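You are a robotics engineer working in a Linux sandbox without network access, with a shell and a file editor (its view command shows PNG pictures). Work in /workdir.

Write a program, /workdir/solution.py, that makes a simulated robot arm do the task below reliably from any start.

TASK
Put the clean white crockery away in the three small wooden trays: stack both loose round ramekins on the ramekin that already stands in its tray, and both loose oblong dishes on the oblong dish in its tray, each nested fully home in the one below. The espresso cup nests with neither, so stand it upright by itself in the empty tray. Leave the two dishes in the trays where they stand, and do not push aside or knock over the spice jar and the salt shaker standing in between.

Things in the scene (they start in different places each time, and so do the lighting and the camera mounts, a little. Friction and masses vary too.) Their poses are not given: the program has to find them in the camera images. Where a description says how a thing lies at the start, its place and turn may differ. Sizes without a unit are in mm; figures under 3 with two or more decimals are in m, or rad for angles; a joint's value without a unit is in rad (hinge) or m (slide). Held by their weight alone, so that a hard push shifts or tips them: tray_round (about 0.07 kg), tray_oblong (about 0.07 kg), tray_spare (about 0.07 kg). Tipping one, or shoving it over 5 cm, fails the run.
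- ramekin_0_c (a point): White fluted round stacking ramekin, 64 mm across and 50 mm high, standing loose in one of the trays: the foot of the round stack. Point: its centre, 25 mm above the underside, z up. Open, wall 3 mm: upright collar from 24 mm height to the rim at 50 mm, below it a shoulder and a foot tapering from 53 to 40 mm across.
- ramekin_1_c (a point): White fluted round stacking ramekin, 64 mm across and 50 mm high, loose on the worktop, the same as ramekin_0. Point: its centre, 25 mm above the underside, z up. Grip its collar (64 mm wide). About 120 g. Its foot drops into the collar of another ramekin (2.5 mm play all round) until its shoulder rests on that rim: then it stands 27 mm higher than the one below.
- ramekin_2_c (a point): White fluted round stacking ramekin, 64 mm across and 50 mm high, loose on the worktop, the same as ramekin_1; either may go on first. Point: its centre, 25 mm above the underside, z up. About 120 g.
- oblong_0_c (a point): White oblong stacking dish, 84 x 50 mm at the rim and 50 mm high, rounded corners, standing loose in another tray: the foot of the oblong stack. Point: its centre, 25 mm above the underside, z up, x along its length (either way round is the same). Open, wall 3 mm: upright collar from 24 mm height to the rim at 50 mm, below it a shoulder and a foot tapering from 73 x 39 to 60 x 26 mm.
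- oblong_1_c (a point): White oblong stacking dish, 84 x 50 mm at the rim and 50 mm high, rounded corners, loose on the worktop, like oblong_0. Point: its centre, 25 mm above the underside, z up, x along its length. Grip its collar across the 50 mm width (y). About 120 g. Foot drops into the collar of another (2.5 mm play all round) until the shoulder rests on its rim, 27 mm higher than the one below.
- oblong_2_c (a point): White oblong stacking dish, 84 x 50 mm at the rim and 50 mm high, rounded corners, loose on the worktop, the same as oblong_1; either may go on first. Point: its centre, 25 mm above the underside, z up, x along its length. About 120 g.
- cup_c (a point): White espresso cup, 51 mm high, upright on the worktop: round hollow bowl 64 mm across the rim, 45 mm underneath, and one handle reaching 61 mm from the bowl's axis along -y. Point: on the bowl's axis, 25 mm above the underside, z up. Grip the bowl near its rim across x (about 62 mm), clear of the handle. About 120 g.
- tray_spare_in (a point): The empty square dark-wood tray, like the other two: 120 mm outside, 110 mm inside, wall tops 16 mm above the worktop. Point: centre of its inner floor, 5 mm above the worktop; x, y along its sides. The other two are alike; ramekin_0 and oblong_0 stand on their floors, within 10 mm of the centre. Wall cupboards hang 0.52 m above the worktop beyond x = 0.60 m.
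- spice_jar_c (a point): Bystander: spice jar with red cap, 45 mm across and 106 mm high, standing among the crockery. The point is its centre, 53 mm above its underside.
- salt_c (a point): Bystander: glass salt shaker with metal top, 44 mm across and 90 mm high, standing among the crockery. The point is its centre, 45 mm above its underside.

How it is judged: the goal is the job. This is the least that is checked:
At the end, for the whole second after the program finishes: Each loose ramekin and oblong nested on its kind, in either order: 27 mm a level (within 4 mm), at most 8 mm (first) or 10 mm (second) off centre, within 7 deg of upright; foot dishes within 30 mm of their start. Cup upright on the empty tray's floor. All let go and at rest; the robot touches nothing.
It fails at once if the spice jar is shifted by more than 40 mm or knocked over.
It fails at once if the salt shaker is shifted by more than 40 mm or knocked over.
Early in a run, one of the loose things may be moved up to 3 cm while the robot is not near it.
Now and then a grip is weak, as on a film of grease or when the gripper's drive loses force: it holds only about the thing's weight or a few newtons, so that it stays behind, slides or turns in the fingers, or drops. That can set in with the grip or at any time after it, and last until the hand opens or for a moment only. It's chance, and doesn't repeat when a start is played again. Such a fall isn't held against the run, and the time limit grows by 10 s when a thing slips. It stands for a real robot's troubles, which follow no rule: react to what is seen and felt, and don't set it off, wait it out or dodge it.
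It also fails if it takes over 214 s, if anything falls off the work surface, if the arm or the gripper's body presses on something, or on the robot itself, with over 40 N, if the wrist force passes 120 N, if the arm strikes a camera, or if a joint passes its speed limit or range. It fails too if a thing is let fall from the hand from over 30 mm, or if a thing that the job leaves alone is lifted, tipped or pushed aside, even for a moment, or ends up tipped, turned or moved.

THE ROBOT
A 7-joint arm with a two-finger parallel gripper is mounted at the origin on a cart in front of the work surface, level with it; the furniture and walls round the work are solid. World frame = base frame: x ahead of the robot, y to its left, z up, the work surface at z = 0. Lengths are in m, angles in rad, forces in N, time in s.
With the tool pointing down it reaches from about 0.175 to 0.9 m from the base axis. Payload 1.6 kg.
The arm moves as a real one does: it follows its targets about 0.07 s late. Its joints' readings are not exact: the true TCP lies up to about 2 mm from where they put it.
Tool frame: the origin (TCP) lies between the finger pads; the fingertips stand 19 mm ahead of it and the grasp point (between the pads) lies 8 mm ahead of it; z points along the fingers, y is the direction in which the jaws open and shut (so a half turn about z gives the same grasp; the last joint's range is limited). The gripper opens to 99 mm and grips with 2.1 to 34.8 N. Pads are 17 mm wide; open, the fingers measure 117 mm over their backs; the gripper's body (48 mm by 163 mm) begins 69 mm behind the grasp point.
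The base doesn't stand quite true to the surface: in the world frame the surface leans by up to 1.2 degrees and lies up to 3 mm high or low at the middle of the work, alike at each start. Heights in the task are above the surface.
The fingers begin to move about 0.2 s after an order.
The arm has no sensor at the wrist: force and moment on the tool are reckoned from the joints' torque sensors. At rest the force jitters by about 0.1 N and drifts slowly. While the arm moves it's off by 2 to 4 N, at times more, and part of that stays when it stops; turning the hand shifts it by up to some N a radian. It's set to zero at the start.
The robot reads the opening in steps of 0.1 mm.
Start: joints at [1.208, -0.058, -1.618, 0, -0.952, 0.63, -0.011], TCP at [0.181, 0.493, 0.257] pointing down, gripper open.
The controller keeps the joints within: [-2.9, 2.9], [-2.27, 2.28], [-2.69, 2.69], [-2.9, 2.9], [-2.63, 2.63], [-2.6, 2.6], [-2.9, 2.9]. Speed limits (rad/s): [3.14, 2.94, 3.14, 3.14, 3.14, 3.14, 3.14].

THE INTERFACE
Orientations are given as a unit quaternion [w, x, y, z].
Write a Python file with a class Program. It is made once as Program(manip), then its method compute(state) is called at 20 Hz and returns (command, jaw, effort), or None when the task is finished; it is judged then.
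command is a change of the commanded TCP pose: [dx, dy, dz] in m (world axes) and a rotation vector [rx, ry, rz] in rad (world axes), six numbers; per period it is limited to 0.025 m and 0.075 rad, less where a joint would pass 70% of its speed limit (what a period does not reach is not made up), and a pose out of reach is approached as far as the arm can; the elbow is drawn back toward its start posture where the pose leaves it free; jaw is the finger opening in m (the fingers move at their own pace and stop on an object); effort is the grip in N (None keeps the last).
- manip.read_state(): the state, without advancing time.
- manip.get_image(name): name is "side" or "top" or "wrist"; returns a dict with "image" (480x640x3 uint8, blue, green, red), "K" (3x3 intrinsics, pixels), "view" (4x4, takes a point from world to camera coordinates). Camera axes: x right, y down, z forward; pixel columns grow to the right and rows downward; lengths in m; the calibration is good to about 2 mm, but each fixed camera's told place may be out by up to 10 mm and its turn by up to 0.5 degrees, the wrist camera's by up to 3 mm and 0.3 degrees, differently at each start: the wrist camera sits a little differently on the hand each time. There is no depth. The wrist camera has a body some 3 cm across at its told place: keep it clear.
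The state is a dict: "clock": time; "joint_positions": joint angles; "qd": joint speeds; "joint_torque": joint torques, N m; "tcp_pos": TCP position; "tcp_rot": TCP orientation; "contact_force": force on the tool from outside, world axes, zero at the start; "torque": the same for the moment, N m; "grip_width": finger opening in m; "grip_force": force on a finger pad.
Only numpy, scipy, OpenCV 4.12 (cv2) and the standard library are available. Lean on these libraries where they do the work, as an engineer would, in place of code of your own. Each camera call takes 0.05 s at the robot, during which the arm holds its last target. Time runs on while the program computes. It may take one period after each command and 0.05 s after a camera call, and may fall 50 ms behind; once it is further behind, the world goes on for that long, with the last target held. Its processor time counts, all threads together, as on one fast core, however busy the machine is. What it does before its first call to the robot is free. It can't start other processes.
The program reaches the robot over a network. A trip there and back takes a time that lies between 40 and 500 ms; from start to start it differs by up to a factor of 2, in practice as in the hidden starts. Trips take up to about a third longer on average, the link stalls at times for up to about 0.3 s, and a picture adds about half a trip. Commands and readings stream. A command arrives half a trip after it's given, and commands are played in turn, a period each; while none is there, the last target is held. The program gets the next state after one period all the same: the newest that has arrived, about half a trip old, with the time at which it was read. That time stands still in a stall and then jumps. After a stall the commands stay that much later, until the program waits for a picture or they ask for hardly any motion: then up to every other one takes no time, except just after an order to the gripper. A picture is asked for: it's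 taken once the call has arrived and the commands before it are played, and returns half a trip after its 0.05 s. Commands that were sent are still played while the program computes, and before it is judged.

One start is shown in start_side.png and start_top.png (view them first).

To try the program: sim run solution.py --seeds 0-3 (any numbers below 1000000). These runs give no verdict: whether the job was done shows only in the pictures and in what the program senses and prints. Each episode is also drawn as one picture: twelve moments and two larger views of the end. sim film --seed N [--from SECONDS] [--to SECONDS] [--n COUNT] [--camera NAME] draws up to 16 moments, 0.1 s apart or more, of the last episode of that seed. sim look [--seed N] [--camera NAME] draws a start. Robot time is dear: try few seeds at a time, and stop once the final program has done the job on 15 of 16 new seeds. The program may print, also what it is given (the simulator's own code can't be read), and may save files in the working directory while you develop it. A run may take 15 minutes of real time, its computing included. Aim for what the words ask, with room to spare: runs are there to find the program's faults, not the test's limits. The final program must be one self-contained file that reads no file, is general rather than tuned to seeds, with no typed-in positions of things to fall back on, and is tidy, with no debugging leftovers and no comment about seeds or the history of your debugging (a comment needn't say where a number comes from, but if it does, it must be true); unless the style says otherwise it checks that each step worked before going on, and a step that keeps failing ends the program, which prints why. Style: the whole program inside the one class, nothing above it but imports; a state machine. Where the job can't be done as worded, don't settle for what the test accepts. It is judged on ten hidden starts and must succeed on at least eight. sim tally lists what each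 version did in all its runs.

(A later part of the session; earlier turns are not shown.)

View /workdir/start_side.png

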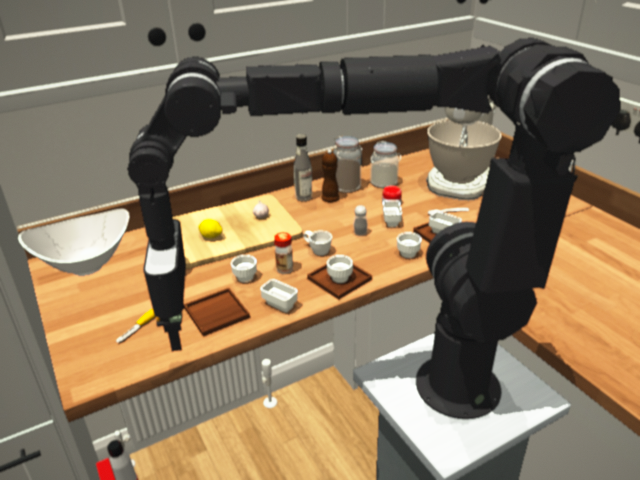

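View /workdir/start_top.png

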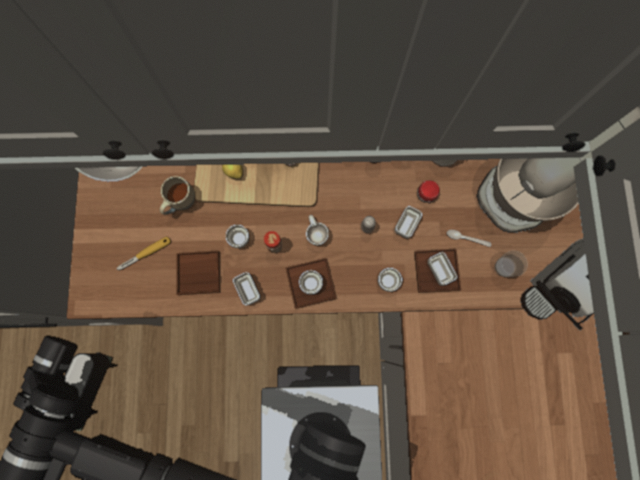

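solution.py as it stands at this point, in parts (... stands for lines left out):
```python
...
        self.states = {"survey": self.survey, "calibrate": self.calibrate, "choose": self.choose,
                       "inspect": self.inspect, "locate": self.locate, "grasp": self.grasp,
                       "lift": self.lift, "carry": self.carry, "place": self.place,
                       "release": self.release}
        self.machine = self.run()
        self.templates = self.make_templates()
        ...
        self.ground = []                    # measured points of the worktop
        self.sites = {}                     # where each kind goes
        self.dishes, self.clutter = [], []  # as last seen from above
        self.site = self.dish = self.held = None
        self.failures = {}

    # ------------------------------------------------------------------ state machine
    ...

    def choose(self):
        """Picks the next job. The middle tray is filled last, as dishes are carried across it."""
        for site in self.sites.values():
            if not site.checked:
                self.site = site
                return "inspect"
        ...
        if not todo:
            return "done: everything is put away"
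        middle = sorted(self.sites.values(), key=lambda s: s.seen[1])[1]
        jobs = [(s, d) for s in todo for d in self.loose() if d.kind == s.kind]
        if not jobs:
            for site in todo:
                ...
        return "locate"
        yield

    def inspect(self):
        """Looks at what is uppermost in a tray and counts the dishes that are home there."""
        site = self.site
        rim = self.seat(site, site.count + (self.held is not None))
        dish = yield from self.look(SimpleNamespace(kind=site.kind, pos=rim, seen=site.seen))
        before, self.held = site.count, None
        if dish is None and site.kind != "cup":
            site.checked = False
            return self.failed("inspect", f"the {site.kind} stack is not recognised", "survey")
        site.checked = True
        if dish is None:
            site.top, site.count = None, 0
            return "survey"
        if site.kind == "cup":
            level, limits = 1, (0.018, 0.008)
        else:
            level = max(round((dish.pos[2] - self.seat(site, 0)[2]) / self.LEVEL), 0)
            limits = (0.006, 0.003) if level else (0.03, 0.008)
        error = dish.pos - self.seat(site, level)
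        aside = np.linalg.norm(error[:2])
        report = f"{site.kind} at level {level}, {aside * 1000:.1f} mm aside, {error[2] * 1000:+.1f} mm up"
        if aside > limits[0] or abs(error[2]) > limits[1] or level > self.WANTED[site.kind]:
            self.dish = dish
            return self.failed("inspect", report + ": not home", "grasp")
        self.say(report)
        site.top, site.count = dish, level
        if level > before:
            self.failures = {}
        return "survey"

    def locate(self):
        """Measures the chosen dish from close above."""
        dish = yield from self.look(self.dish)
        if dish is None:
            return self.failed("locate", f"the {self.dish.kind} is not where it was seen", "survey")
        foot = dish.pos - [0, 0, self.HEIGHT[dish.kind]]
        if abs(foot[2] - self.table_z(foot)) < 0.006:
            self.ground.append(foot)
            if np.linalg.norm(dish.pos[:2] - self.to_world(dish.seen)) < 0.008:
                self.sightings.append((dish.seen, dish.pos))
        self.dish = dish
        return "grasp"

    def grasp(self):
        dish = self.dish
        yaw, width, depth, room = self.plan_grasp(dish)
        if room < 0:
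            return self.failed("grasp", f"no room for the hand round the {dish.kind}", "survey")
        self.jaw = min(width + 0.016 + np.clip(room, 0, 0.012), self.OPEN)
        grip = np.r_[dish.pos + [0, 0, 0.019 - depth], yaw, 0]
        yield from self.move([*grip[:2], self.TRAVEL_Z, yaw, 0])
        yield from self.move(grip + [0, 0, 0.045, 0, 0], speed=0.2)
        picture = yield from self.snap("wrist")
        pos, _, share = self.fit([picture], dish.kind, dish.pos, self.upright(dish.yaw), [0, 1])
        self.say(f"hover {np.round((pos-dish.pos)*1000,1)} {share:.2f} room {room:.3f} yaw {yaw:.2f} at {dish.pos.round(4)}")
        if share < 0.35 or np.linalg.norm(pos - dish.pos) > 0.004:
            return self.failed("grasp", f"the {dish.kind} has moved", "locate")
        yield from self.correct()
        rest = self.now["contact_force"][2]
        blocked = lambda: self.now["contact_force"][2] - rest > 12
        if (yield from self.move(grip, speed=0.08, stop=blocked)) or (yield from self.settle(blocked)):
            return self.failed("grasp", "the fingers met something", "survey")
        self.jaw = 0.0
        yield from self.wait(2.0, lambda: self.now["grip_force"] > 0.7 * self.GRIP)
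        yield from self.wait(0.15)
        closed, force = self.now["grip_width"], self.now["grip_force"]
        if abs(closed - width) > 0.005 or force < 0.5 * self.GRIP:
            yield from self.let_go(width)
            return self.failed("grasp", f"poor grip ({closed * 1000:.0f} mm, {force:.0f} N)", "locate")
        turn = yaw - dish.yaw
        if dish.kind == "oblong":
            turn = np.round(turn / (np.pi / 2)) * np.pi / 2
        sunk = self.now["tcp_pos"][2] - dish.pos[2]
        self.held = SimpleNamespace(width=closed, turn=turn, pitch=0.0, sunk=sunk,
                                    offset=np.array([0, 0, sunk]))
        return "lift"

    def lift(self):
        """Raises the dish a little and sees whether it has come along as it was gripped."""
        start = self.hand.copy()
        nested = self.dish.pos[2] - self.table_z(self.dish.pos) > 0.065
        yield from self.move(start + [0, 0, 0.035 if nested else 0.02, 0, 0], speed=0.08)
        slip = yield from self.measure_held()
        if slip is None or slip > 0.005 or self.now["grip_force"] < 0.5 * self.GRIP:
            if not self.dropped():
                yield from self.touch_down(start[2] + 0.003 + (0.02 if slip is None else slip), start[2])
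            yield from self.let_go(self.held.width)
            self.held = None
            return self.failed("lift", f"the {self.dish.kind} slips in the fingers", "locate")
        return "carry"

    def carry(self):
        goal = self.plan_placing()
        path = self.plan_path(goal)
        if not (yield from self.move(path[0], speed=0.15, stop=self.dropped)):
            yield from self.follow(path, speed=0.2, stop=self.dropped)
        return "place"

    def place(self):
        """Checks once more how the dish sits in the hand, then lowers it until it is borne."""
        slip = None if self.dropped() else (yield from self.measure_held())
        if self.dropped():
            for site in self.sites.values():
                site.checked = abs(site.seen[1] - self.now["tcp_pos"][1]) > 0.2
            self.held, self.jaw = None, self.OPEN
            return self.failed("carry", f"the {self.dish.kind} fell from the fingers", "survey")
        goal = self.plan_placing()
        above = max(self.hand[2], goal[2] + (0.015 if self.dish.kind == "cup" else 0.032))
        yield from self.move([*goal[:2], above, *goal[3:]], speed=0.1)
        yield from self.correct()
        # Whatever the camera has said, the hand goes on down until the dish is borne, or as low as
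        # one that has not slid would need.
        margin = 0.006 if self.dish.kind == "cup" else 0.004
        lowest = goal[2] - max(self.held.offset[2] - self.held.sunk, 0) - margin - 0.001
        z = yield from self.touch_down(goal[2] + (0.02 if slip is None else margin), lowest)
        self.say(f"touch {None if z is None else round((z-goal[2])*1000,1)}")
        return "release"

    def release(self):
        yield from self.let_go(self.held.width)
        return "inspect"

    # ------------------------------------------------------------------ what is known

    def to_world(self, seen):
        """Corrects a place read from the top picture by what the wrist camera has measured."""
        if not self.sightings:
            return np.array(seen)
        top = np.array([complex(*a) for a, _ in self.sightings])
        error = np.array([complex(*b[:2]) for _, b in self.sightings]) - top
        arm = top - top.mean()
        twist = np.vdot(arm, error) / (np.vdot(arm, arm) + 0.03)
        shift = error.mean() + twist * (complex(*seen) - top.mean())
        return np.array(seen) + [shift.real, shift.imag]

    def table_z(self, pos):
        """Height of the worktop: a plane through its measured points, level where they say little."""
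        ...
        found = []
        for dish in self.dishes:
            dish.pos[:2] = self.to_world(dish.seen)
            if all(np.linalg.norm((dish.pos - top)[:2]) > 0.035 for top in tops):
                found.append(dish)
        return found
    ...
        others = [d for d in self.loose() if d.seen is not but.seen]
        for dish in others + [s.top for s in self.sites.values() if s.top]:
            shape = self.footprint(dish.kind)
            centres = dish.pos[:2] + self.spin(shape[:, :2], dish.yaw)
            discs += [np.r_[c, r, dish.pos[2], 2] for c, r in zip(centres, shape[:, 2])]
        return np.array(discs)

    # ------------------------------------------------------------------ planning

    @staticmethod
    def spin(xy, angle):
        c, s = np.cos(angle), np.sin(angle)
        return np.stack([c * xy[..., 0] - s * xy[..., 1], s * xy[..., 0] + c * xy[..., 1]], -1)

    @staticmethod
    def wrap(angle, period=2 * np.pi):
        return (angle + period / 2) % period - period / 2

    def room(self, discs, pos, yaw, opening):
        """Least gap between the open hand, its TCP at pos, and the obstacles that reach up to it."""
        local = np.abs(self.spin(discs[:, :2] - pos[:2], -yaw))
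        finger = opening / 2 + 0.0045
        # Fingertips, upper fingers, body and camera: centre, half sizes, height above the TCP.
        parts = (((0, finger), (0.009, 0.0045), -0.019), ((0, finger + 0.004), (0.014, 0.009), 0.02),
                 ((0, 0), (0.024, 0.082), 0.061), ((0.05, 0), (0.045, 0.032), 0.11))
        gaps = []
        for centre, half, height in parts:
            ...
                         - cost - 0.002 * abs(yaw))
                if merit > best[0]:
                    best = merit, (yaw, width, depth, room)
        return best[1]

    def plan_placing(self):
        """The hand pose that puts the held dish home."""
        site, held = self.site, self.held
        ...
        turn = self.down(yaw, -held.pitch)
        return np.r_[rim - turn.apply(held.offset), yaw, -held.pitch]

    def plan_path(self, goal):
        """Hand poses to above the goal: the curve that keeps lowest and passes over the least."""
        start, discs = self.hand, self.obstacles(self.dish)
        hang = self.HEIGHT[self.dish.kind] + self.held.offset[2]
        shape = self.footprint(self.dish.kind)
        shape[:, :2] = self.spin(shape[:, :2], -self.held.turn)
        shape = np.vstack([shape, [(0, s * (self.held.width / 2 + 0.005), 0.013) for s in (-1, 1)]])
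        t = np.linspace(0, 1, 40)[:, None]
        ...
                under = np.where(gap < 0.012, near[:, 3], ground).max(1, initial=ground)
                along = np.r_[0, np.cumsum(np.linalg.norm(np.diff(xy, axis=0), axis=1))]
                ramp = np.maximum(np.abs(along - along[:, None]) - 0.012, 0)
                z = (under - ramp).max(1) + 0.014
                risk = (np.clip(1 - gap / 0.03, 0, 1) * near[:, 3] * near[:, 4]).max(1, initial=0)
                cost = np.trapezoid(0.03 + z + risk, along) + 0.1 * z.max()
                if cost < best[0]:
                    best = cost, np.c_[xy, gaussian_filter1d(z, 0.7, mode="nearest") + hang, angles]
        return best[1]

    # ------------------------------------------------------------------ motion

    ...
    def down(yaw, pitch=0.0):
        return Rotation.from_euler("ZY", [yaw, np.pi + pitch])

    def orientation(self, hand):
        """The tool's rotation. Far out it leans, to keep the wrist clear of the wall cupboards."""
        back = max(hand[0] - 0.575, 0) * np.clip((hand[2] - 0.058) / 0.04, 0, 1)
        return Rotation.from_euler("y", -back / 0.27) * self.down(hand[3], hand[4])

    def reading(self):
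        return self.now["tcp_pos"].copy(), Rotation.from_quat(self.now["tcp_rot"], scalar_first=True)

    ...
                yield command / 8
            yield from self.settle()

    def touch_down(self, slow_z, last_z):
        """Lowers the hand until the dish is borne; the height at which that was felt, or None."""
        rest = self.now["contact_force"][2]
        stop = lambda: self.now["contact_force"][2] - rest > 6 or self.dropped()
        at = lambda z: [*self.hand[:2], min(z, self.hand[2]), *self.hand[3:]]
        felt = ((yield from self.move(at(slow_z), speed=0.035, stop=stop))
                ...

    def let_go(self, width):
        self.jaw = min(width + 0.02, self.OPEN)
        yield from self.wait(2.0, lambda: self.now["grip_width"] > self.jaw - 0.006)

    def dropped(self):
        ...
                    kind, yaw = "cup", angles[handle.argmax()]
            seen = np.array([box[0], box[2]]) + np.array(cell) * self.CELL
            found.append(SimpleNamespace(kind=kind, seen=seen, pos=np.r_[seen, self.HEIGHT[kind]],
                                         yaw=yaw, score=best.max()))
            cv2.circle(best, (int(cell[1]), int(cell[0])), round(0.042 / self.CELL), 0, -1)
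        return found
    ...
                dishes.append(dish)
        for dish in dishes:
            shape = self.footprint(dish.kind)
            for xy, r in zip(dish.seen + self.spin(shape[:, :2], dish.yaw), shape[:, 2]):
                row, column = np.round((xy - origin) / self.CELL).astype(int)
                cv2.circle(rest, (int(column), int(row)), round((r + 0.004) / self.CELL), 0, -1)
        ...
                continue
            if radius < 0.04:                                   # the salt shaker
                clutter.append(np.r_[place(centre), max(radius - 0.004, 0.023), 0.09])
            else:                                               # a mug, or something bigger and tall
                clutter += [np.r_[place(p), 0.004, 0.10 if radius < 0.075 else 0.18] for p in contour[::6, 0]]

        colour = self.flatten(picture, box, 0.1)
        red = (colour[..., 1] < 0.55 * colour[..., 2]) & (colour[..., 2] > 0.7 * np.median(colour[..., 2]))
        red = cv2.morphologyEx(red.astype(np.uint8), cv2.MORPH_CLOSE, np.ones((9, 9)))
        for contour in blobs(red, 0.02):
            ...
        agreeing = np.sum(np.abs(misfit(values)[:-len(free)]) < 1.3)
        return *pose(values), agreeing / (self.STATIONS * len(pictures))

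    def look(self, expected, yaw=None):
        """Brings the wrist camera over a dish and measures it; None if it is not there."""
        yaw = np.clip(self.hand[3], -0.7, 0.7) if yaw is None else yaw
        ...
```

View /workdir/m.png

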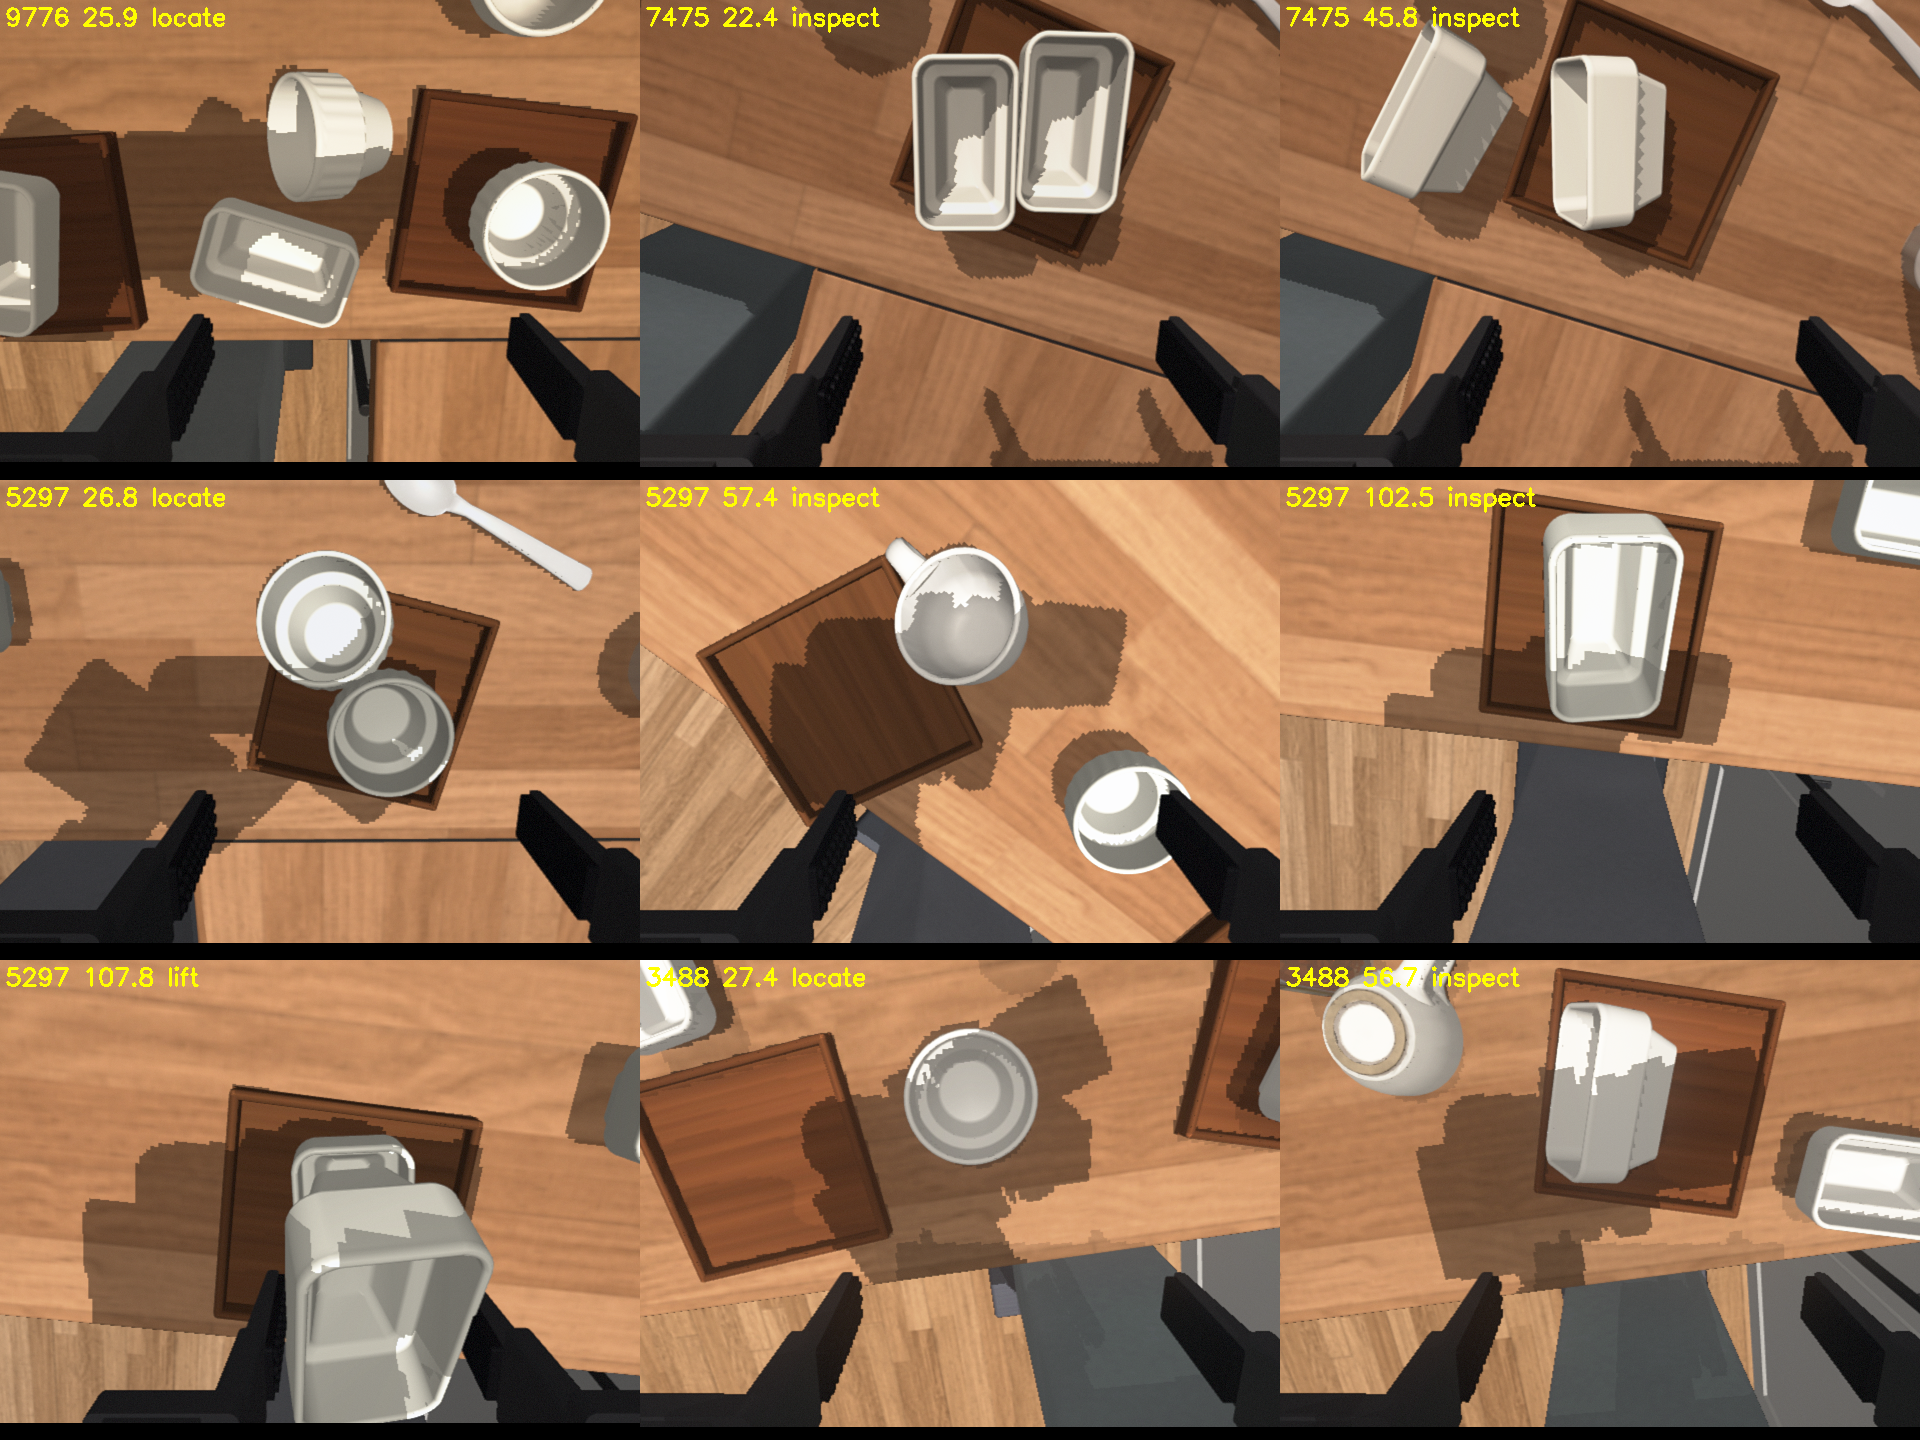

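```bash
cd /workdir; python3 - <<'E'
import glob,pickle,numpy as np
from solution import Program
p=Program(None)
for f in sorted(glob.glob('d/r_*'))[:9]:
    T=[(i['t'],p.read_scene(i)) for i in pickle.load(open(f,'rb'))[0] if i['name']=='top']
    out=[]
    for (t0,a),(t1,b) in zip(T,T[1:]):
        A=[x.seen for x in a[0]]+[c[:2] for c in a[1] if c[2]>.02];B=[x.seen for x in b[0]]+[c[:2] for c in b[1] if c[2]>.02]
        for x in B:
            d=min(np.linalg.norm(x-y) for y in A)
            if .008<d<.04 and min(np.linalg.norm(x-y) for y in a[2])>.05: out.append((round(t0),round(t1),x.round(2).tolist(),round(d*1000)))
    print(f,out)
E
python3 - <<'E'
exec(open('/workdir/ed.py').read())
rep("self.site = self.dish = self.held = None","self.site = self.dish = self.held = None\n        self.fallen = None                  # kind of the dish that last fell")
between("        jobs = [(s, d) for s in todo","    def inspect(self)",'''        loose = self.loose()
        # A dish that has fallen over may look like another kind from above.
        jobs = ([(s, d) for s in todo for d in loose if d.kind == s.kind]
                or [(s, d) for s in todo for d in loose if s.kind == self.fallen])
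        if not jobs:
            for site in todo:
                site.checked = False
            return self.failed("choose", f"no loose {todo[0].kind} in sight", "survey")
        self.site, self.dish = min(jobs, key=lambda job: (
            self.plan_grasp(job[1]).room < 0.004, job[0] is middle, abs(job[0].seen[1] - job[1].seen[1])))
        return "locate"

''')
rep('''        for site in self.sites.values():
            if not site.checked:''','''        yield from self.wait(self.PERIOD)
        for site in self.sites.values():
            if not site.checked:''')
between("    def inspect(self)","    # ------------------------------------------------------------------ what is known",'''    def inspect(self):
        """Looks at what is uppermost in a tray and counts the dishes that are home there."""
        site = self.site
        rim = self.seat(site, site.count + (self.held is not None))
        dish = yield from self.look(SimpleNamespace(kind=site.kind, pos=rim, seen=site.seen))
        self.held = None
        if dish is None and site.kind != "cup":
            site.checked = False
            return self.failed("inspect", f"the {site.kind} stack is not recognised", "survey")
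        site.checked = True
        if dish is None:
            site.top, site.count = None, 0
            return "survey"
        if site.kind == "cup":
            level, origin, limits = 1, rim, (0.018, 0.008)
        else:
            level = round((dish.pos[2] - self.seat(site, 0)[2]) / self.LEVEL)
            origin, limits = site.floor, (0.028, 0.003)
        aside = np.linalg.norm((dish.pos - origin)[:2])
        up = dish.pos[2] - self.seat(site, level)[2]
        report = (f"{dish.kind} at level {level} of the {site.kind} tray, {aside * 1000:.1f} mm aside, "
                  f"{up * 1000:+.1f} mm up, tilted {np.degrees(self.tilt(dish.turn)):.0f} deg")
        if (dish.kind == site.kind and aside < limits[0] and abs(up) < limits[1]
                and self.tilt(dish.turn) < 0.08):
            self.say(report)
            if level > site.count:
                self.failures = {}
            site.top, site.count = dish, level
            return "survey"
        if site.kind != "cup" and dish.pos[2] < site.top.pos[2] + 0.01:
            return f"stopped, a stack has been knocked out of place: {report}"
        if site.kind == "cup":
            site.top, site.count = None, 0
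        self.site, self.dish = self.sites[dish.kind], dish
        return self.failed("inspect", f"not home: {report}", "grasp")

    def locate(self):
        """Measures the chosen dish from close above."""
        dish = yield from self.look(self.dish)
        if dish is None:
            return self.failed("locate", f"the {self.dish.kind} is not recognised from close", "survey")
        foot = dish.pos - [0, 0, self.HEIGHT[dish.kind]]
        if self.tilt(dish.turn) < 0.01 and abs(foot[2] - self.table_z(foot)) < 0.004:
            if np.linalg.norm(dish.pos[:2] - self.to_world(dish.seen)) < 0.008:
                self.ground.append(foot)
                self.sightings.append((dish.seen, dish.pos))
        self.site, self.dish = self.sites[dish.kind], dish
        return "grasp"

    def grasp(self):
        """Sees from just above that the dish is still there, then closes the fingers on its collar."""
        dish = self.dish
        if self.tilt(dish.turn) > (0.8 if dish.kind == "cup" else 1.85):
            return f"stopped, the {dish.kind} has fallen over in a way that the hand cannot right"
        plan = self.plan_grasp(dish)
        if plan.room < 0:
            return self.failed("grasp", f"no room for the hand round the {dish.kind}", "survey")
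        self.jaw = min(plan.width + 0.014 + np.clip(plan.room, 0, 0.014), self.OPEN)
        yield from self.move([*plan.hand[:2], self.TRAVEL_Z, *plan.hand[3:]])
        yield from self.correct(if_turned=True)
        yield from self.move(plan.hand + [0, 0, 0.047, 0, 0], speed=0.2)
        picture = yield from self.snap("wrist")
        pos, _, share = self.fit([picture], dish.kind, dish.pos, dish.turn, [0, 1], pull=0.2)
        self.say(f"hover {np.round((pos-dish.pos)*1000,1)} {share:.2f} room {plan.room:.3f} hand {plan.hand.round(3)} w {plan.width}")
        if share < 0.25 or np.linalg.norm(pos - dish.pos) > 0.005:
            return self.failed("grasp", f"the {dish.kind} has moved", "locate")
        yield from self.correct()
        blocked = self.force_guard(12)
        if (yield from self.move(plan.hand, speed=0.08, stop=blocked)) or (yield from self.settle(blocked)):
            return self.failed("grasp", "the fingers met something", "survey")
        self.jaw = 0.0
        yield from self.wait(2.0, lambda: self.now["grip_force"] > 0.7 * self.GRIP)
        yield from self.wait(0.15)
        width, force = self.now["grip_width"], self.now["grip_force"]
        if abs(width - plan.width) > 0.005 or force < 0.5 * self.GRIP:
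            yield from self.let_go(max(width, plan.width))
            return self.failed("grasp", f"poor grip ({width * 1000:.0f} mm, {force:.0f} N)", "locate")
        offset = self.sent[1].inv().apply(dish.pos - [*plan.hand[:2], self.now["tcp_pos"][2]])
        self.held = SimpleNamespace(width=width, offset=offset, yaw=plan.yaw, pitch=plan.pitch, slid=0.0)
        return "lift"

    def lift(self):
        """Raises the dish a little and sees whether it has come along as it was gripped."""
        start = self.hand.copy()
        nested = self.dish.pos[2] - self.table_z(self.dish.pos) > 0.065
        yield from self.move(start + [0, 0, 0.035 if nested else 0.02, 0, 0], speed=0.08)
        seen = yield from self.measure_held()
        unsure = not seen and self.tilt(self.dish.turn) < 0.08
        if self.dropped() or unsure or self.held.slid > 0.005 or self.now["grip_force"] < 0.5 * self.GRIP:
            if not self.dropped():
                yield from self.touch_down(start[2] + 0.003 + (self.held.slid if seen else 0.012), start[2])
            yield from self.let_go(self.held.width)
            self.held = None
            return self.failed("lift", f"the {self.dish.kind} slips in the fingers", "locate")
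        return "carry"

    def carry(self):
        """Takes the dish to above its place; the fingers closing further show that it has fallen."""
        path = self.plan_path(self.plan_placing())
        if not (yield from self.move(path[0], speed=0.15, stop=self.dropped)):
            yield from self.follow(path, speed=0.22, stop=self.dropped)
        return "place"

    def place(self):
        """Checks once more how the dish sits in the hand, then lowers it until it is borne."""
        seen = yield from self.measure_held()
        if self.dropped():
            return "recover"
        goal = self.plan_placing()
        clear = 0.012 + (0 if self.dish.kind == "cup" else 0.023) + (0 if seen else 0.012)
        yield from self.move([*goal[:2], goal[2] + clear, *goal[3:]], speed=0.1)
        yield from self.correct()
        # Whatever the camera has said, the hand goes on down until the dish is borne, or as low as
        # one that has not slid would need.
        margin = 0.006 if self.dish.kind == "cup" else 0.004
        z = yield from self.touch_down(goal[2] + (margin if seen else 0.015),
                                       goal[2] - self.held.slid - margin - 0.001)
        self.say(f"touch {None if z is None else round((z-goal[2])*1000,1)}")
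        return "recover" if self.dropped() else "release"

    def release(self):
        """Opens the fingers, and leaves only when they are off the dish."""
        if not (yield from self.let_go(self.held.width)):
            return self.failed("release", "the fingers do not open", "release")
        return "inspect"

    def recover(self):
        """After a fall: the trays near it have to be looked at again."""
        for site in self.sites.values():
            site.checked = abs(site.seen[1] - self.now["tcp_pos"][1]) > 0.2
        self.fallen, self.held = self.dish.kind, None
        yield from self.rise()
        return self.failed("carry", f"the {self.dish.kind} fell from the fingers", "survey")

''')
rep('''"release": self.release}''','''"release": self.release, "recover": self.recover}''')
rep("> 0.035 for top in tops","> 0.042 for top in tops")
rep('''            centres = dish.pos[:2] + self.spin(shape[:, :2], dish.yaw)
''','''            centres = dish.pos[:2] + self.spin(shape[:, :2], self.heading(dish.turn))
''')
between("    def room(self","    def plan_path(self",'''    @staticmethod
    def tilt(turn):
        return np.arccos(np.clip(turn.as_matrix()[2, 2], -1, 1))

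    @staticmethod
    def heading(turn):
        return np.arctan2(*turn.as_matrix()[1::-1, 0])

    def room(self, discs, hand, opening):
        """Least gap between the open hand and the obstacles, sideways or above them."""
        def face(xs, ys, z):
            return np.reshape(np.meshgrid(xs, ys, z), (3, -1)).T

        finger = opening / 2 * np.array([-1, 1])
        points = np.vstack([face([-0.009, 0, 0.009], np.r_[finger, finger + [-0.009, 0.009]], 0.019),
                            face([-0.014, 0, 0.014], finger + [-0.016, 0.016], -0.02),
                            face(np.linspace(-0.024, 0.024, 5), np.linspace(-0.082, 0.082, 13), -0.061),
                            face(np.linspace(-0.095, -0.03, 5), np.linspace(-0.032, 0.032, 5), -0.11)])
        points = hand[:3] + self.down(*hand[3:]).apply(points)
        discs = discs[np.linalg.norm(discs[:, :2] - hand[:2], axis=1) < 0.2]
        aside = np.linalg.norm(points[:, None, :2] - discs[:, :2], axis=2) - discs[:, 2]
        return np.maximum(aside, points[:, 2:] - discs[:, 3]).min(initial=0.1)

    def plan_grasp(self, dish):
        """The grasp with the most room. The jaws stay level; the hand takes half of a dish's tilt."""
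        # Directions of the jaws in the dish's frame, the width there, and what speaks against it.
        if dish.kind == "oblong":
            options = [(np.pi / 2, 0.050, 0), (0, 0.084, 0.02)]
        elif dish.kind == "cup":
            options = [(np.pi / 2 + t, 0.063, 0.03 * abs(t)) for t in np.linspace(-0.7, 0.7, 15)]
        else:
            options = [(t, 0.064, 0) for t in np.arange(30) * np.pi / 30]
        discs, axis, plans = self.obstacles(dish), dish.turn.apply([0, 0, 1]), []
        for direction, width, cost in options:
            jaws = dish.turn.apply([np.cos(direction), np.sin(direction), 0])
            yaw = self.wrap(np.arctan2(-jaws[0], jaws[1]), np.pi)
            tilt = np.arctan2(axis[:2] @ [np.cos(yaw), np.sin(yaw)], axis[2])
            own_yaw = self.heading(Rotation.from_euler("ZY", [yaw, tilt]).inv() * dish.turn)
            if dish.kind == "oblong":
                own_yaw -= self.wrap(own_yaw, np.pi / 2)
            for depth in (0.010, 0.003):        # of the grasp point below the rim
                tcp = dish.pos - depth * axis - self.down(yaw, tilt / 2).apply([0, 0, 0.008])
                hand = np.r_[tcp, yaw, tilt / 2]
                room = self.room(discs, hand, width + 0.014)
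                merit = (min(room, 0.02) + 3 * min(room - 0.005, 0) + 2 * depth
                         - cost - 0.002 * abs(yaw) - 0.2 * jaws[2] ** 2 - (abs(jaws[2]) > 0.5))
                plans.append(SimpleNamespace(hand=hand, width=width, room=room, merit=merit,
                                             yaw=own_yaw, pitch=tilt / 2))
        return max(plans, key=lambda plan: plan.merit)

    def plan_placing(self):
        """The hand pose that puts the held dish upright in its place."""
        site, held = self.site, self.held
        rim = self.seat(site, site.count + 1)
        if site.kind == "oblong":
            yaws = self.wrap(self.heading(site.top.turn) - held.yaw + np.array([0, np.pi]))
            yaws = yaws[np.abs(yaws) < 1.9]
        else:
            yaws = np.linspace(-1.5, 1.5, 21)
        discs = self.obstacles(self.dish)
        discs = discs[np.linalg.norm(discs[:, :2] - rim[:2], axis=1) > 0.04]
        hands = [np.r_[rim - self.down(yaw, -held.pitch).apply(held.offset), yaw, -held.pitch] for yaw in yaws]
        hand = max(hands, key=lambda h: min(self.room(discs, h, held.width + 0.02), 0.025)
                   - 0.003 * abs(h[3] - self.hand[3]) - self.overreach(h))
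        if site.kind == "cup":      # a little off centre, so that the handle is within the walls
            hand[:2] -= self.spin(np.array([0.008, 0]), hand[3] + held.yaw)
        return hand

''')
rep("self.spin(shape[:, :2], -self.held.turn)","self.spin(shape[:, :2], self.held.yaw)")
rep("z = (under - ramp).max(1) + 0.014","z = (under - ramp).max(1) + 0.022    # room for the dish to slide down in the fingers")
rep('''        return best[1]

    # ------------------------------------------------------------------ motion''','''        path = best[1]
        if max(abs(start[4]), abs(goal[4])) > 0.12:     # a pitched hand hangs low to one side
            path[:, 2] = max(path[:, 2].max(), self.TRAVEL_Z + 0.02)
        return path

    # ------------------------------------------------------------------ motion''')
between("    def orientation(self","    def reading",'''    @staticmethod
    def overreach(hand):
        """How far the wrist, 0.27 m behind the TCP, would stand too near the wall cupboards."""
        beyond = hand[0] + 0.27 * np.sin(hand[4]) * np.cos(hand[3]) - 0.575
        height = hand[2] - 0.27 * (1 - np.cos(hand[4]))
        return max(beyond, 0) * np.clip((height - 0.058) / 0.04, 0, 1)

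    def orientation(self, hand):
        """The tool's rotation. Far out it leans, to keep the wrist clear of the cupboards."""
        return Rotation.from_euler("y", -self.overreach(hand) / 0.27) * self.down(hand[3], hand[4])

''')
rep("        yield from self.correct(if_turned=True)\n","")
rep('''        rest = self.now["contact_force"][2]
        stop = lambda: self.now["contact_force"][2] - rest > 6 or self.dropped()
''','''        borne = self.force_guard(6)
        stop = lambda: borne() or self.dropped()
''')
rep("    def touch_down(",'''    def force_guard(self, limit):
        """A test for the upward force on the tool having grown by the limit from now."""
        rest = self.now["contact_force"][2]
        return lambda: self.now["contact_force"][2] - rest > limit

    def touch_down(''')
rep('''        yield from self.wait(2.0, lambda: self.now["grip_width"] > self.jaw - 0.006)''','''        return (yield from self.wait(2.0, lambda: self.now["grip_width"] > self.jaw - 0.006))''')
rep("yaw=yaw, score=best.max()","turn=self.upright(yaw), score=best.max()")
rep("dish.seen + self.spin(shape[:, :2], dish.yaw)","dish.seen + self.spin(shape[:, :2], self.heading(dish.turn))")
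rep('''            else:                                               # a mug, or something bigger and tall
                clutter += [np.r_[place(p), 0.004, 0.10 if radius < 0.075 else 0.18] for p in contour[::6, 0]]
''','''            else:                                               # a mug, or something bigger and tall
                whole = contour.min() > 0 and (contour.max((0, 1)) < np.array(rest.shape[::-1]) - 1).all()
                height = 0.10 if whole and radius < 0.075 else 0.18
                clutter += [np.r_[place(p), 0.004, height] for p in contour[::6, 0]]
''')
between("    def look(self",None,'''    def view_from(self, pos, yaw, shift=(0, 0)):
        """A wrist picture from nearly straight above pos, or shifted from there in the hand's frame."""
        yield from self.rise()
        self.jaw = self.OPEN
        xy = pos[:2] - self.spin(np.array([0.055, 0.015]) - shift, yaw)
        yield from self.move([*xy, self.TRAVEL_Z, yaw, 0], speed=0.4)
        return (yield from self.snap("wrist"))

    def find(self, picture, pos):
        """The dish nearest to pos in a wrist picture, roughly; it may be a level higher or lower."""
        box = (pos[0] - 0.12, pos[0] + 0.12, pos[1] - 0.12, pos[1] + 0.12)
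        away = lambda dish: np.linalg.norm((dish.pos - pos)[:2])
        best = None
        for z in pos[2] + np.array([0, -1, 1]) * self.LEVEL:
            dish = min(self.spot(self.whiteness(self.flatten(picture, box, z)), box), key=away, default=None)
            if dish and away(dish) < 0.05 and (best is None or dish.score > best.score):
                best, dish.pos[2] = dish, z
            if best and best.score > 0.85:
                break
        return best

    def look(self, expected, yaw=None):
        """Brings the wrist camera over a dish and measures it; None if it is not there."""
        yaw = np.clip(self.hand[3], -0.7, 0.7) if yaw is None else yaw
        pos, kinds = expected.pos, {expected.kind, self.fallen} - {None}
        for _ in range(2):
            picture = yield from self.view_from(pos, yaw)
            dish = self.find(picture, pos)
            if dish is None:
                return None
            dish.seen, free = expected.seen, [0, 1, 2, 5] if dish.kind == "oblong" else [0, 1, 2]
            dish.pos, dish.turn, share = self.fit([picture], dish.kind, dish.pos, dish.turn, free)
            self.say(f"look {dish.kind} {dish.pos.round(4)} {self.heading(dish.turn):.2f} share {share:.2f} off {((dish.pos-pos)*1000).round(1)}")
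            if np.linalg.norm((dish.pos - pos)[:2]) < 0.018:
                break
            pos = dish.pos
        if dish.kind in kinds and share > (0.78 if dish.kind == "cup" else 0.86):
            return dish
        pictures = [picture]
        for shift in ((0.06, 0), (0.01, -0.07), (0.01, 0.05)):
            pictures.append((yield from self.view_from(dish.pos, yaw, shift)))
        return self.study(pictures, dish, kinds)

    def study(self, pictures, rough, kinds):
        """The full pose, from several views, of a dish that leans, lies or is partly hidden."""
        yaw, trials = self.heading(rough.turn), []
        middle = np.r_[rough.pos[:2], max(rough.pos[2] - 0.025, 0.03)]
        for kind in sorted(kinds):
            free = [0, 1, 2, 3, 4] + [5] * (kind == "oblong")
            count = 4 if kind == "oblong" else 10
            turns = [Rotation.from_rotvec(tilt * np.array([np.cos(a), np.sin(a), 0])) * self.upright(yaw)
                     for tilt in (0.35, 1.25) for a in yaw + np.arange(count) * 2 * np.pi / count]
            for turn in [self.upright(yaw), Rotation.from_euler("ZY", [yaw, np.pi])] + turns:
                start = middle + turn.apply([0, 0, 0.022])
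                trials.append((*self.fit(pictures, kind, start, turn, free, (24, 14, 8, 4)), kind, free))
        pos, turn, _, kind, free = max(trials, key=lambda trial: trial[2])
        pos, turn, share = self.fit(pictures, kind, pos, turn, free, (6, 3))
        self.say(f"study {kind} {pos.round(4)} tilt {np.degrees(self.tilt(turn)):.0f} {turn.apply([0,0,1]).round(2)} share {share:.2f} {sorted([(round(float(t[2]),2),round(np.degrees(self.tilt(t[1])))) for t in trials])[::-1][:6]}")
        if share < 0.42:
            return None
        if self.tilt(turn) < 0.08:
            turn = self.upright(self.heading(turn))
        return SimpleNamespace(kind=kind, pos=pos, turn=turn, seen=rough.seen)

    def measure_held(self):
        """Updates the dish's pose in the hand from a wrist picture; False if it is not made out."""
        picture = yield from self.snap("wrist")
        return not self.dropped() and self.fit_held(picture)

    def fit_held(self, picture):
        held, kind = self.held, self.dish.kind
        tcp, tool = self.reading()
        spin = self.upright(held.yaw if kind == "oblong" else 0)
        free = [0, 1, 2, 4] if kind != "oblong" else [0, 1, 2, 3 if abs(np.sin(held.yaw)) > 0.5 else 4, 5]
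        bias = np.array([0, 0, -0.0015])    # the fit reads a held dish 1 to 3 mm too high

        def attempt(slid, pitch, pull):
            start = tool * Rotation.from_euler("y", np.pi + held.pitch + pitch) * spin
            rim = tcp + tool.apply(held.offset + bias) - [0, 0, slid]
            pos, turn, share = self.fit([picture], kind, rim, start, free, (8, 5, 3), pull)
            shift = tool.inv().apply(pos - tcp) - held.offset - bias
            pitch += tool.inv().apply((turn * start.inv()).as_rotvec())[1]
            possible = abs(shift[0]) < 0.015 and abs(shift[1]) < 0.003 and -0.006 < shift[2] < 0.024 - held.slid
            return share * possible, shift * [1, 0, 1], pitch

        share, shift, pitch = attempt(0, 0, 1.0)
        self.say(f"held {(shift*1000).round(1)} pitch {np.degrees(pitch):.1f} share {share:.2f} w {self.now['grip_width']:.4f} f {self.now['grip_force']:.1f}")
        if share > 0.25 and np.linalg.norm(shift) < 0.003 and abs(pitch) < 0.07:
            return True
        swings = kind == "cup" or abs(held.pitch) > 0.04
        share, shift, pitch = max((attempt(slid, pitch, 0.2 if swings else 0.6)
                                   for pitch in ((0, -0.3, 0.3) if swings else (0,))
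                                   for slid in np.arange(0, 0.021, 0.004)), key=lambda result: result[0])
        if share < 0.2:
            return False
        self.say(f"the {kind} has slid {shift[2] * 1000:.0f} mm and turned {np.degrees(pitch):.0f} deg {shift[0]*1000:.1f} {share:.2f}")
        held.offset, held.pitch = held.offset + shift, held.pitch + pitch
        held.slid += max(shift[2], 0)
        return True
''')
save()
E
cat solution.py devtail.py droptail.py > drop.py; sim run drop.py --seeds 10-12 > o.txt; grep -vE "look .*share (1.00|0.9)|held .*f (30.|29.)" o.txt
```

```text
d/r_1799219314318.pkl [(0, 8, [0.6, 0.05], 29)]
d/r_1799219771468.pkl [(0, 9, [0.46, -0.17], 18)]
d/r_1799219771483.pkl [(0, 9, [0.57, 0.2], 20)]
d/r_1799220221_3222.pkl [(0, 10, [0.53, 0.28], 16)]
d/r_1799220221_9776.pkl []
d/r_1799220222_7862.pkl [(0, 9, [0.58, 0.05], 24)]
d/r_1799220222_9552.pkl []
d/r_1799220622_7475.pkl []
d/r_1799220639_5297.pkl [(0, 10, [0.5, -0.11], 22)]
seed 10: stopped at 177.31 s: the program stopped with an error, or used up its computing time (177.31 s, 1.55 s of it while the program computed)
  peaks (forces smoothed over 0.04 s; joint_speed as a share of its limit): {'wrist_N': 20.74, 'joint_speed': 0.5}
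  printed:
    Traceback (most recent call last):
      File "/workdir/drop.py", line 921, in compute
        r=_B2.compute(s,st)
      File "/workdir/drop.py", line 903, in compute
        s._d=1; _pk.dump((s._ims,s._log),open(s._name,'wb'))
                ~~~~~~~~^^^^^^^^^^^^^^^^^^^^^^^^^^^^^^^^^^^^
    OSError: [Errno 27] File too large
    d/r_1799222189_9776.pkl
      13.2 s  hover [-0.3  0.1  0. ] 0.93 room 0.040 hand [ 0.537 -0.01   0.046 -0.     0.   ] w 0.064
      17.8 s  INDUCED DROP at [ 0.48  -0.252  0.121]
      19.4 s  carry: the ramekin fell from the fingers
      22.3 s  look ramekin [ 0.4534 -0.3208  0.086 ] 0.00 share 0.51 off [  8.5 -14.3  35.9]
      26.2 s  study ramekin [ 0.4519 -0.3305  0.0857] tilt 35 [ 0.   -0.58  0.82] share 0.72 [(0.72, 36), (0.72, 35), (0.72, 35), (0.71, 36), (0.67, 35), (0.53, 34)]
      26.2 s  inspect: not home: ramekin at level 1 of the ramekin tray, 25.0 mm aside, +8.6 mm up, tilted 35 deg
      29.5 s  hover [-0.4  0.3  0.2] 0.65 room 0.014 hand [ 0.452 -0.327  0.085 -1.569  0.309] w 0.064
      32.6 s  the ramekin has slid 2 mm and turned 19 deg -1.0 0.36
      35.1 s  the ramekin has slid -0 mm and turned -16 deg 1.7 0.64
      37.8 s  touch 23.0
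      40.7 s  ramekin at level 1 of the ramekin tray, 1.9 mm aside, +0.4 mm up, tilted 0 deg
      46.7 s  hover [-0.5  0.1  0. ] 0.93 room 0.052 hand [ 0.452  0.15   0.046 -0.     0.   ] w 0.064
      52.1 s  INDUCED DROP at [ 0.475 -0.225  0.147]
      53.6 s  carry: the ramekin fell from the fingers
      56.5 s  ramekin at level 1 of the ramekin tray, 5.5 mm aside, +0.6 mm up, tilted 0 deg
      61.6 s  hover [-0.   0.2  0. ] 0.72 room 0.030 hand [ 0.488 -0.144  0.02  -0.     0.   ] w 0.064
      71.5 s  touch None
      73.7 s  ramekin at level 2 of the ramekin tray, 5.4 mm aside, -0.5 mm up, tilted 0 deg
      76.8 s  look cup [ 0.5628 -0.3022  0.0466] 0.89 share 0.88 off [ 0.6 -0.1 -4.4]
      78.9 s  hover [ 0.4 -0.2  0. ] 0.72 room 0.020 hand [ 0.563 -0.302  0.045  0.49   0.   ] w 0.063
      85.2 s  INDUCED DROP at [0.449 0.167 0.087]
      87.1 s  carry: the cup fell from the fingers
      93.2 s  look cup [0.4453 0.1883 0.0495] 1.10 share 0.89 off [ 0.4  0.  -1.5]
      95.4 s  hover [0.3 0.4 0. ] 0.83 room 0.013 hand [0.445 0.188 0.047 1.1   0.   ] w 0.063
     102.8 s  touch 3.2
     105.5 s  look cup [0.4553 0.2652 0.0556] 1.05 share 0.88 off [-4.3 -7.2  0.6]
     105.5 s  cup at level 1 of the cup tray, 8.4 mm aside, +0.6 mm up, tilted 0 deg
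     111.5 s  hover [ 0.8 -0.6  0. ] 1.00 room 0.064 hand [ 0.417 -0.177  0.043  1.27   0.   ] w 0.05
     114.9 s  INDUCED DROP at [ 0.413 -0.175  0.083]
     116.8 s  carry: the oblong fell from the fingers
     120.0 s  ramekin at level 2 of the ramekin tray, 5.5 mm aside, -0.3 mm up, tilted 0 deg
     123.2 s  oblong at level 0 of the oblong tray, 0.3 mm aside, -0.3 mm up, tilted 0 deg
     128.3 s  hover [ 0.8 -0.6  0. ] 0.97 room 0.058 hand [ 0.404 -0.166  0.043  1.102  0.   ] w 0.05
     136.9 s  touch -0.4
     139.3 s  oblong at level 1 of the oblong tray, 0.7 mm aside, +0.2 mm up, tilted 0 deg
     145.7 s  hover [-0.7  1.   0. ] 1.00 room 0.008 hand [ 0.589  0.309  0.048 -0.974  0.   ] w 0.05
     150.6 s  INDUCED DROP at [0.455 0.16  0.114]
     152.3 s  carry: the oblong fell from the fingers
     155.6 s  oblong at level 1 of the oblong tray, 0.7 mm aside, +0.3 mm up, tilted 0 deg
     161.0 s  hover [-0.9  0.7  0. ] 1.00 room 0.049 hand [ 0.434  0.135  0.045 -0.569  0.   ] w 0.05
     169.3 s  touch 0.4
     171.6 s  look oblong [ 0.4243 -0.0321  0.1062] 2.98 share 0.82 off [-0.7  0.1  0.8]
     175.4 s  study oblong [ 0.4243 -0.0321  0.107 ] tilt 0 [-0.    0.01  1.  ] share 0.62 [(0.62, 0), (0.62, 0), (0.62, 0), (0.57, 176), (0.48, 11), (0.39, 93)]
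     175.4 s  oblong at level 2 of the oblong tray, 1.0 mm aside, +1.6 mm up, tilted 0 deg
     177.2 s  done: everything is put away
seed 11: ran (88.25 s, 2.09 s of it while the program computed)
  peaks (forces smoothed over 0.04 s; joint_speed as a share of its limit): {'wrist_N': 95.48, 'joint_speed': 0.42}
  printed:
    d/r_1799222189_7475.pkl
      12.8 s  hover [-0.3  0.6  0. ] 0.96 room 0.054 hand [ 0.426 -0.211  0.043 -0.131  0.   ] w 0.05
      16.6 s  INDUCED DROP at [ 0.451 -0.273  0.12 ]
      18.2 s  carry: the oblong fell from the fingers
      21.4 s  look oblong [ 0.4734 -0.3349  0.0894] 0.30 share 0.47 off [-1.2 -4.5 39.6]
      25.2 s  study oblong [ 0.476  -0.3418  0.0845] tilt 35 [ 0.2  -0.53  0.82] share 0.77 [(0.78, 35), (0.46, 25), (0.41, 73), (0.39, 177), (0.39, 72), (0.39, 2)]
      25.2 s  inspect: not home: oblong at level 1 of the oblong tray, 11.6 mm aside, +7.7 mm up, tilted 35 deg
      25.2 s  grasp: no room for the hand round the oblong
      31.6 s  hover [-0.9  0.8  0. ] 0.90 room 0.027 hand [ 0.532  0.188  0.047 -0.209  0.   ] w 0.064
      36.0 s  INDUCED DROP at [0.481 0.27  0.126]
      37.6 s  carry: the ramekin fell from the fingers
      40.5 s  ramekin at level 0 of the ramekin tray, 15.8 mm aside, +0.0 mm up, tilted 0 deg
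      43.3 s  look ramekin [0.468  0.2862 0.0595] 0.00 share 0.84 off [-2.1  0.4  9.5]
      47.1 s  study ramekin [0.4689 0.2845 0.0584] tilt 17 [ 0.21 -0.21  0.96] share 0.86 [(0.86, 17), (0.86, 17), (0.85, 17), (0.85, 16), (0.84, 17), (0.84, 16)]
      49.8 s  hover [-0.6  0.8  0.3] 0.74 room 0.035 hand [ 0.468  0.286  0.057 -0.7    0.148] w 0.064
      58.7 s  touch 0.4
      61.0 s  ramekin at level 1 of the ramekin tray, 16.7 mm aside, +0.1 mm up, tilted 0 deg
      65.9 s  hover [-0.9  1.   0. ] 1.00 room 0.055 hand [ 0.413  0.127  0.045 -0.46   0.   ] w 0.05
      74.6 s  correct [ 0.00758937 -0.00417173  0.01271133] 0.02318037398537249
      77.4 s  touch 33.0
      79.5 s  look oblong [ 0.485  -0.3484  0.0422] -0.04 share 0.49 off [ 10.4 -18.1 -34.6]
      80.5 s  look oblong [ 0.4849 -0.3502  0.0423] -0.05 share 0.45 off [-0.1 -1.8  0.1]
      84.3 s  study oblong [ 0.4839 -0.3719  0.0368] tilt 71 [-0.04 -0.94  0.33] share 0.57 [(0.59, 71), (0.46, 39), (0.46, 36), (0.45, 31), (0.38, 30), (0.38, 17)]
      86.8 s  stopped, a stack has been knocked out of place: oblong at level 0 of the oblong tray, 42.6 mm aside, -13.0 mm up, tilted 71 deg
seed 12: ran (156.53 s, 4.36 s of it while the program computed)
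  peaks (forces smoothed over 0.04 s; joint_speed as a share of its limit): {'wrist_N': 19.01, 'joint_speed': 0.65}
  printed:
    d/r_1799222190_5297.pkl
      14.5 s  hover [ 0.  -0.1  0. ] 0.93 room 0.022 hand [ 0.532 -0.244  0.047  0.314  0.   ] w 0.064
      18.8 s  INDUCED DROP at [ 0.475 -0.311  0.124]
      20.5 s  carry: the ramekin fell from the fingers
      23.9 s  look ramekin [ 0.4483 -0.3664  0.0904] 0.00 share 0.47 off [  1.9 -12.1  37.3]
      28.2 s  study ramekin [ 0.4477 -0.3769  0.0886] tilt 35 [ 0.1  -0.57  0.82] share 0.71 [(0.71, 35), (0.7, 35), (0.7, 35), (0.68, 35), (0.66, 35), (0.61, 34)]
      28.2 s  inspect: not home: ramekin at level 1 of the ramekin tray, 22.6 mm aside, +8.5 mm up, tilted 35 deg
      31.9 s  hover [-0.4 -0.4 -0.2] 0.71 room 0.014 hand [ 0.447 -0.374  0.088 -1.398  0.308] w 0.064
      41.6 s  touch 1.5
      44.9 s  ramekin at level 1 of the ramekin tray, 1.5 mm aside, +0.5 mm up, tilted 0 deg
      49.4 s  look cup [0.5456 0.2534 0.0537] -1.73 share 0.89 off [-1.7 -1.1  2.7]
      52.9 s  hover [0.4 0.4 0. ] 0.91 room 0.020 hand [0.546 0.253 0.052 1.414 0.   ] w 0.063
      56.9 s  INDUCED DROP at [0.544 0.276 0.091]
      59.2 s  carry: the cup fell from the fingers
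      68.5 s  hover [-0.7  0.4  0. ] 0.93 room 0.020 hand [ 0.461  0.215  0.05  -0.     0.   ] w 0.064
      75.3 s  INDUCED DROP at [ 0.439 -0.332  0.151]
      76.6 s  carry: the ramekin fell from the fingers
      79.9 s  ramekin at level 2 of the ramekin tray, 3.3 mm aside, +0.2 mm up, tilted 0 deg
      84.3 s  look ramekin [0.5238 0.2527 0.0266] 0.00 share 0.34 off [  0.5   6.6 -24.4]
      88.6 s  study ramekin [0.5266 0.2289 0.0365] tilt 73 [ 0.1  -0.95  0.29] share 0.52 [(0.52, 73), (0.52, 73), (0.47, 76), (0.46, 72), (0.43, 73), (0.4, 75)]
      93.0 s  hover [-1.1  0.1  0.6] 0.39 room 0.025 hand [ 0.526  0.234  0.04   1.563 -0.635] w 0.064
      96.3 s  held [4.4 0.  7.8] pitch -12.8 share 0.23 w 0.0615 f 27.5
      96.3 s  the ramekin has slid 8 mm and turned -15 deg 5.2 0.24
      98.9 s  lift: the ramekin slips in the fingers
     102.0 s  look cup [0.5227 0.2603 0.0317] -0.21 share 0.29 off [-3.9 31.4 -4.8]
     103.2 s  look ramekin [0.5224 0.2603 0.0169] 0.00 share 0.41 off [ -0.3  -0.  -14.8]
     107.5 s  study ramekin [0.5253 0.2368 0.0378] tilt 73 [ 0.07 -0.95  0.3 ] share 0.57 [(0.57, 73), (0.57, 73), (0.57, 73), (0.57, 73), (0.56, 73), (0.42, 73)]
     110.9 s  hover [-1.7 -0.1  0. ] 0.39 room 0.032 hand [ 0.524  0.242  0.041  1.543 -0.632] w 0.064
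     114.4 s  the ramekin has slid 6 mm and turned -5 deg 4.2 0.31
     117.8 s  lift: the ramekin slips in the fingers
     120.8 s  look ramekin [0.5224 0.2627 0.0282] 0.00 share 0.30 off [-2.9 25.9 -9.7]
     121.9 s  look cup [0.5222 0.2622 0.0163] -0.21 share 0.41 off [ -0.2  -0.4 -11.9]
     126.2 s  study ramekin [0.5238 0.2386 0.0379] tilt 73 [ 0.02 -0.95  0.3 ] share 0.58 [(0.59, 73), (0.58, 73), (0.57, 73), (0.57, 73), (0.25, 14), (0.24, 175)]
     130.1 s  hover [-1.7 -0.1 -0.2] 0.39 room 0.035 hand [ 0.524  0.243  0.041  1.571 -0.633] w 0.064
     133.5 s  held [0.3 0.  5.8] pitch 3.6 share 0.53 w 0.0670 f 28.2
     133.5 s  the ramekin has slid 6 mm and turned 4 deg 0.3 0.53
     136.8 s  lift: the ramekin slips in the fingers
     139.8 s  look cup [0.5224 0.2621 0.0271] -0.21 share 0.34 off [ -1.4  23.5 -10.7]
     140.9 s  look ramekin [0.5219 0.2616 0.0157] 0.00 share 0.37 off [ -0.5  -0.5 -11.4]
     145.2 s  study ramekin [0.523  0.2381 0.0379] tilt 73 [-0.   -0.95  0.3 ] share 0.58 [(0.58, 73), (0.58, 73), (0.58, 73), (0.57, 73), (0.57, 73), (0.42, 73)]
     148.2 s  hover [-1.8 -0.1 -0.3] 0.40 room 0.034 hand [ 0.523  0.243  0.041  1.558 -0.633] w 0.064
     151.6 s  held [0.3 0.  5.7] pitch 3.8 share 0.57 w 0.0670 f 28.2
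     151.6 s  the ramekin has slid 6 mm and turned 4 deg 0.4 0.58
     154.9 s  lift: the ramekin slips in the fingers
     154.9 s  stopped, 'lift' keeps failing: the ramekin slips in the fingers
seed 10 drawn, picture: /workdir/pics/film_21_10.png
seed 11 drawn, picture: /workdir/pics/film_21_11.png
seed 12 drawn, picture: /workdir/pics/film_21_12.png
3 run
```

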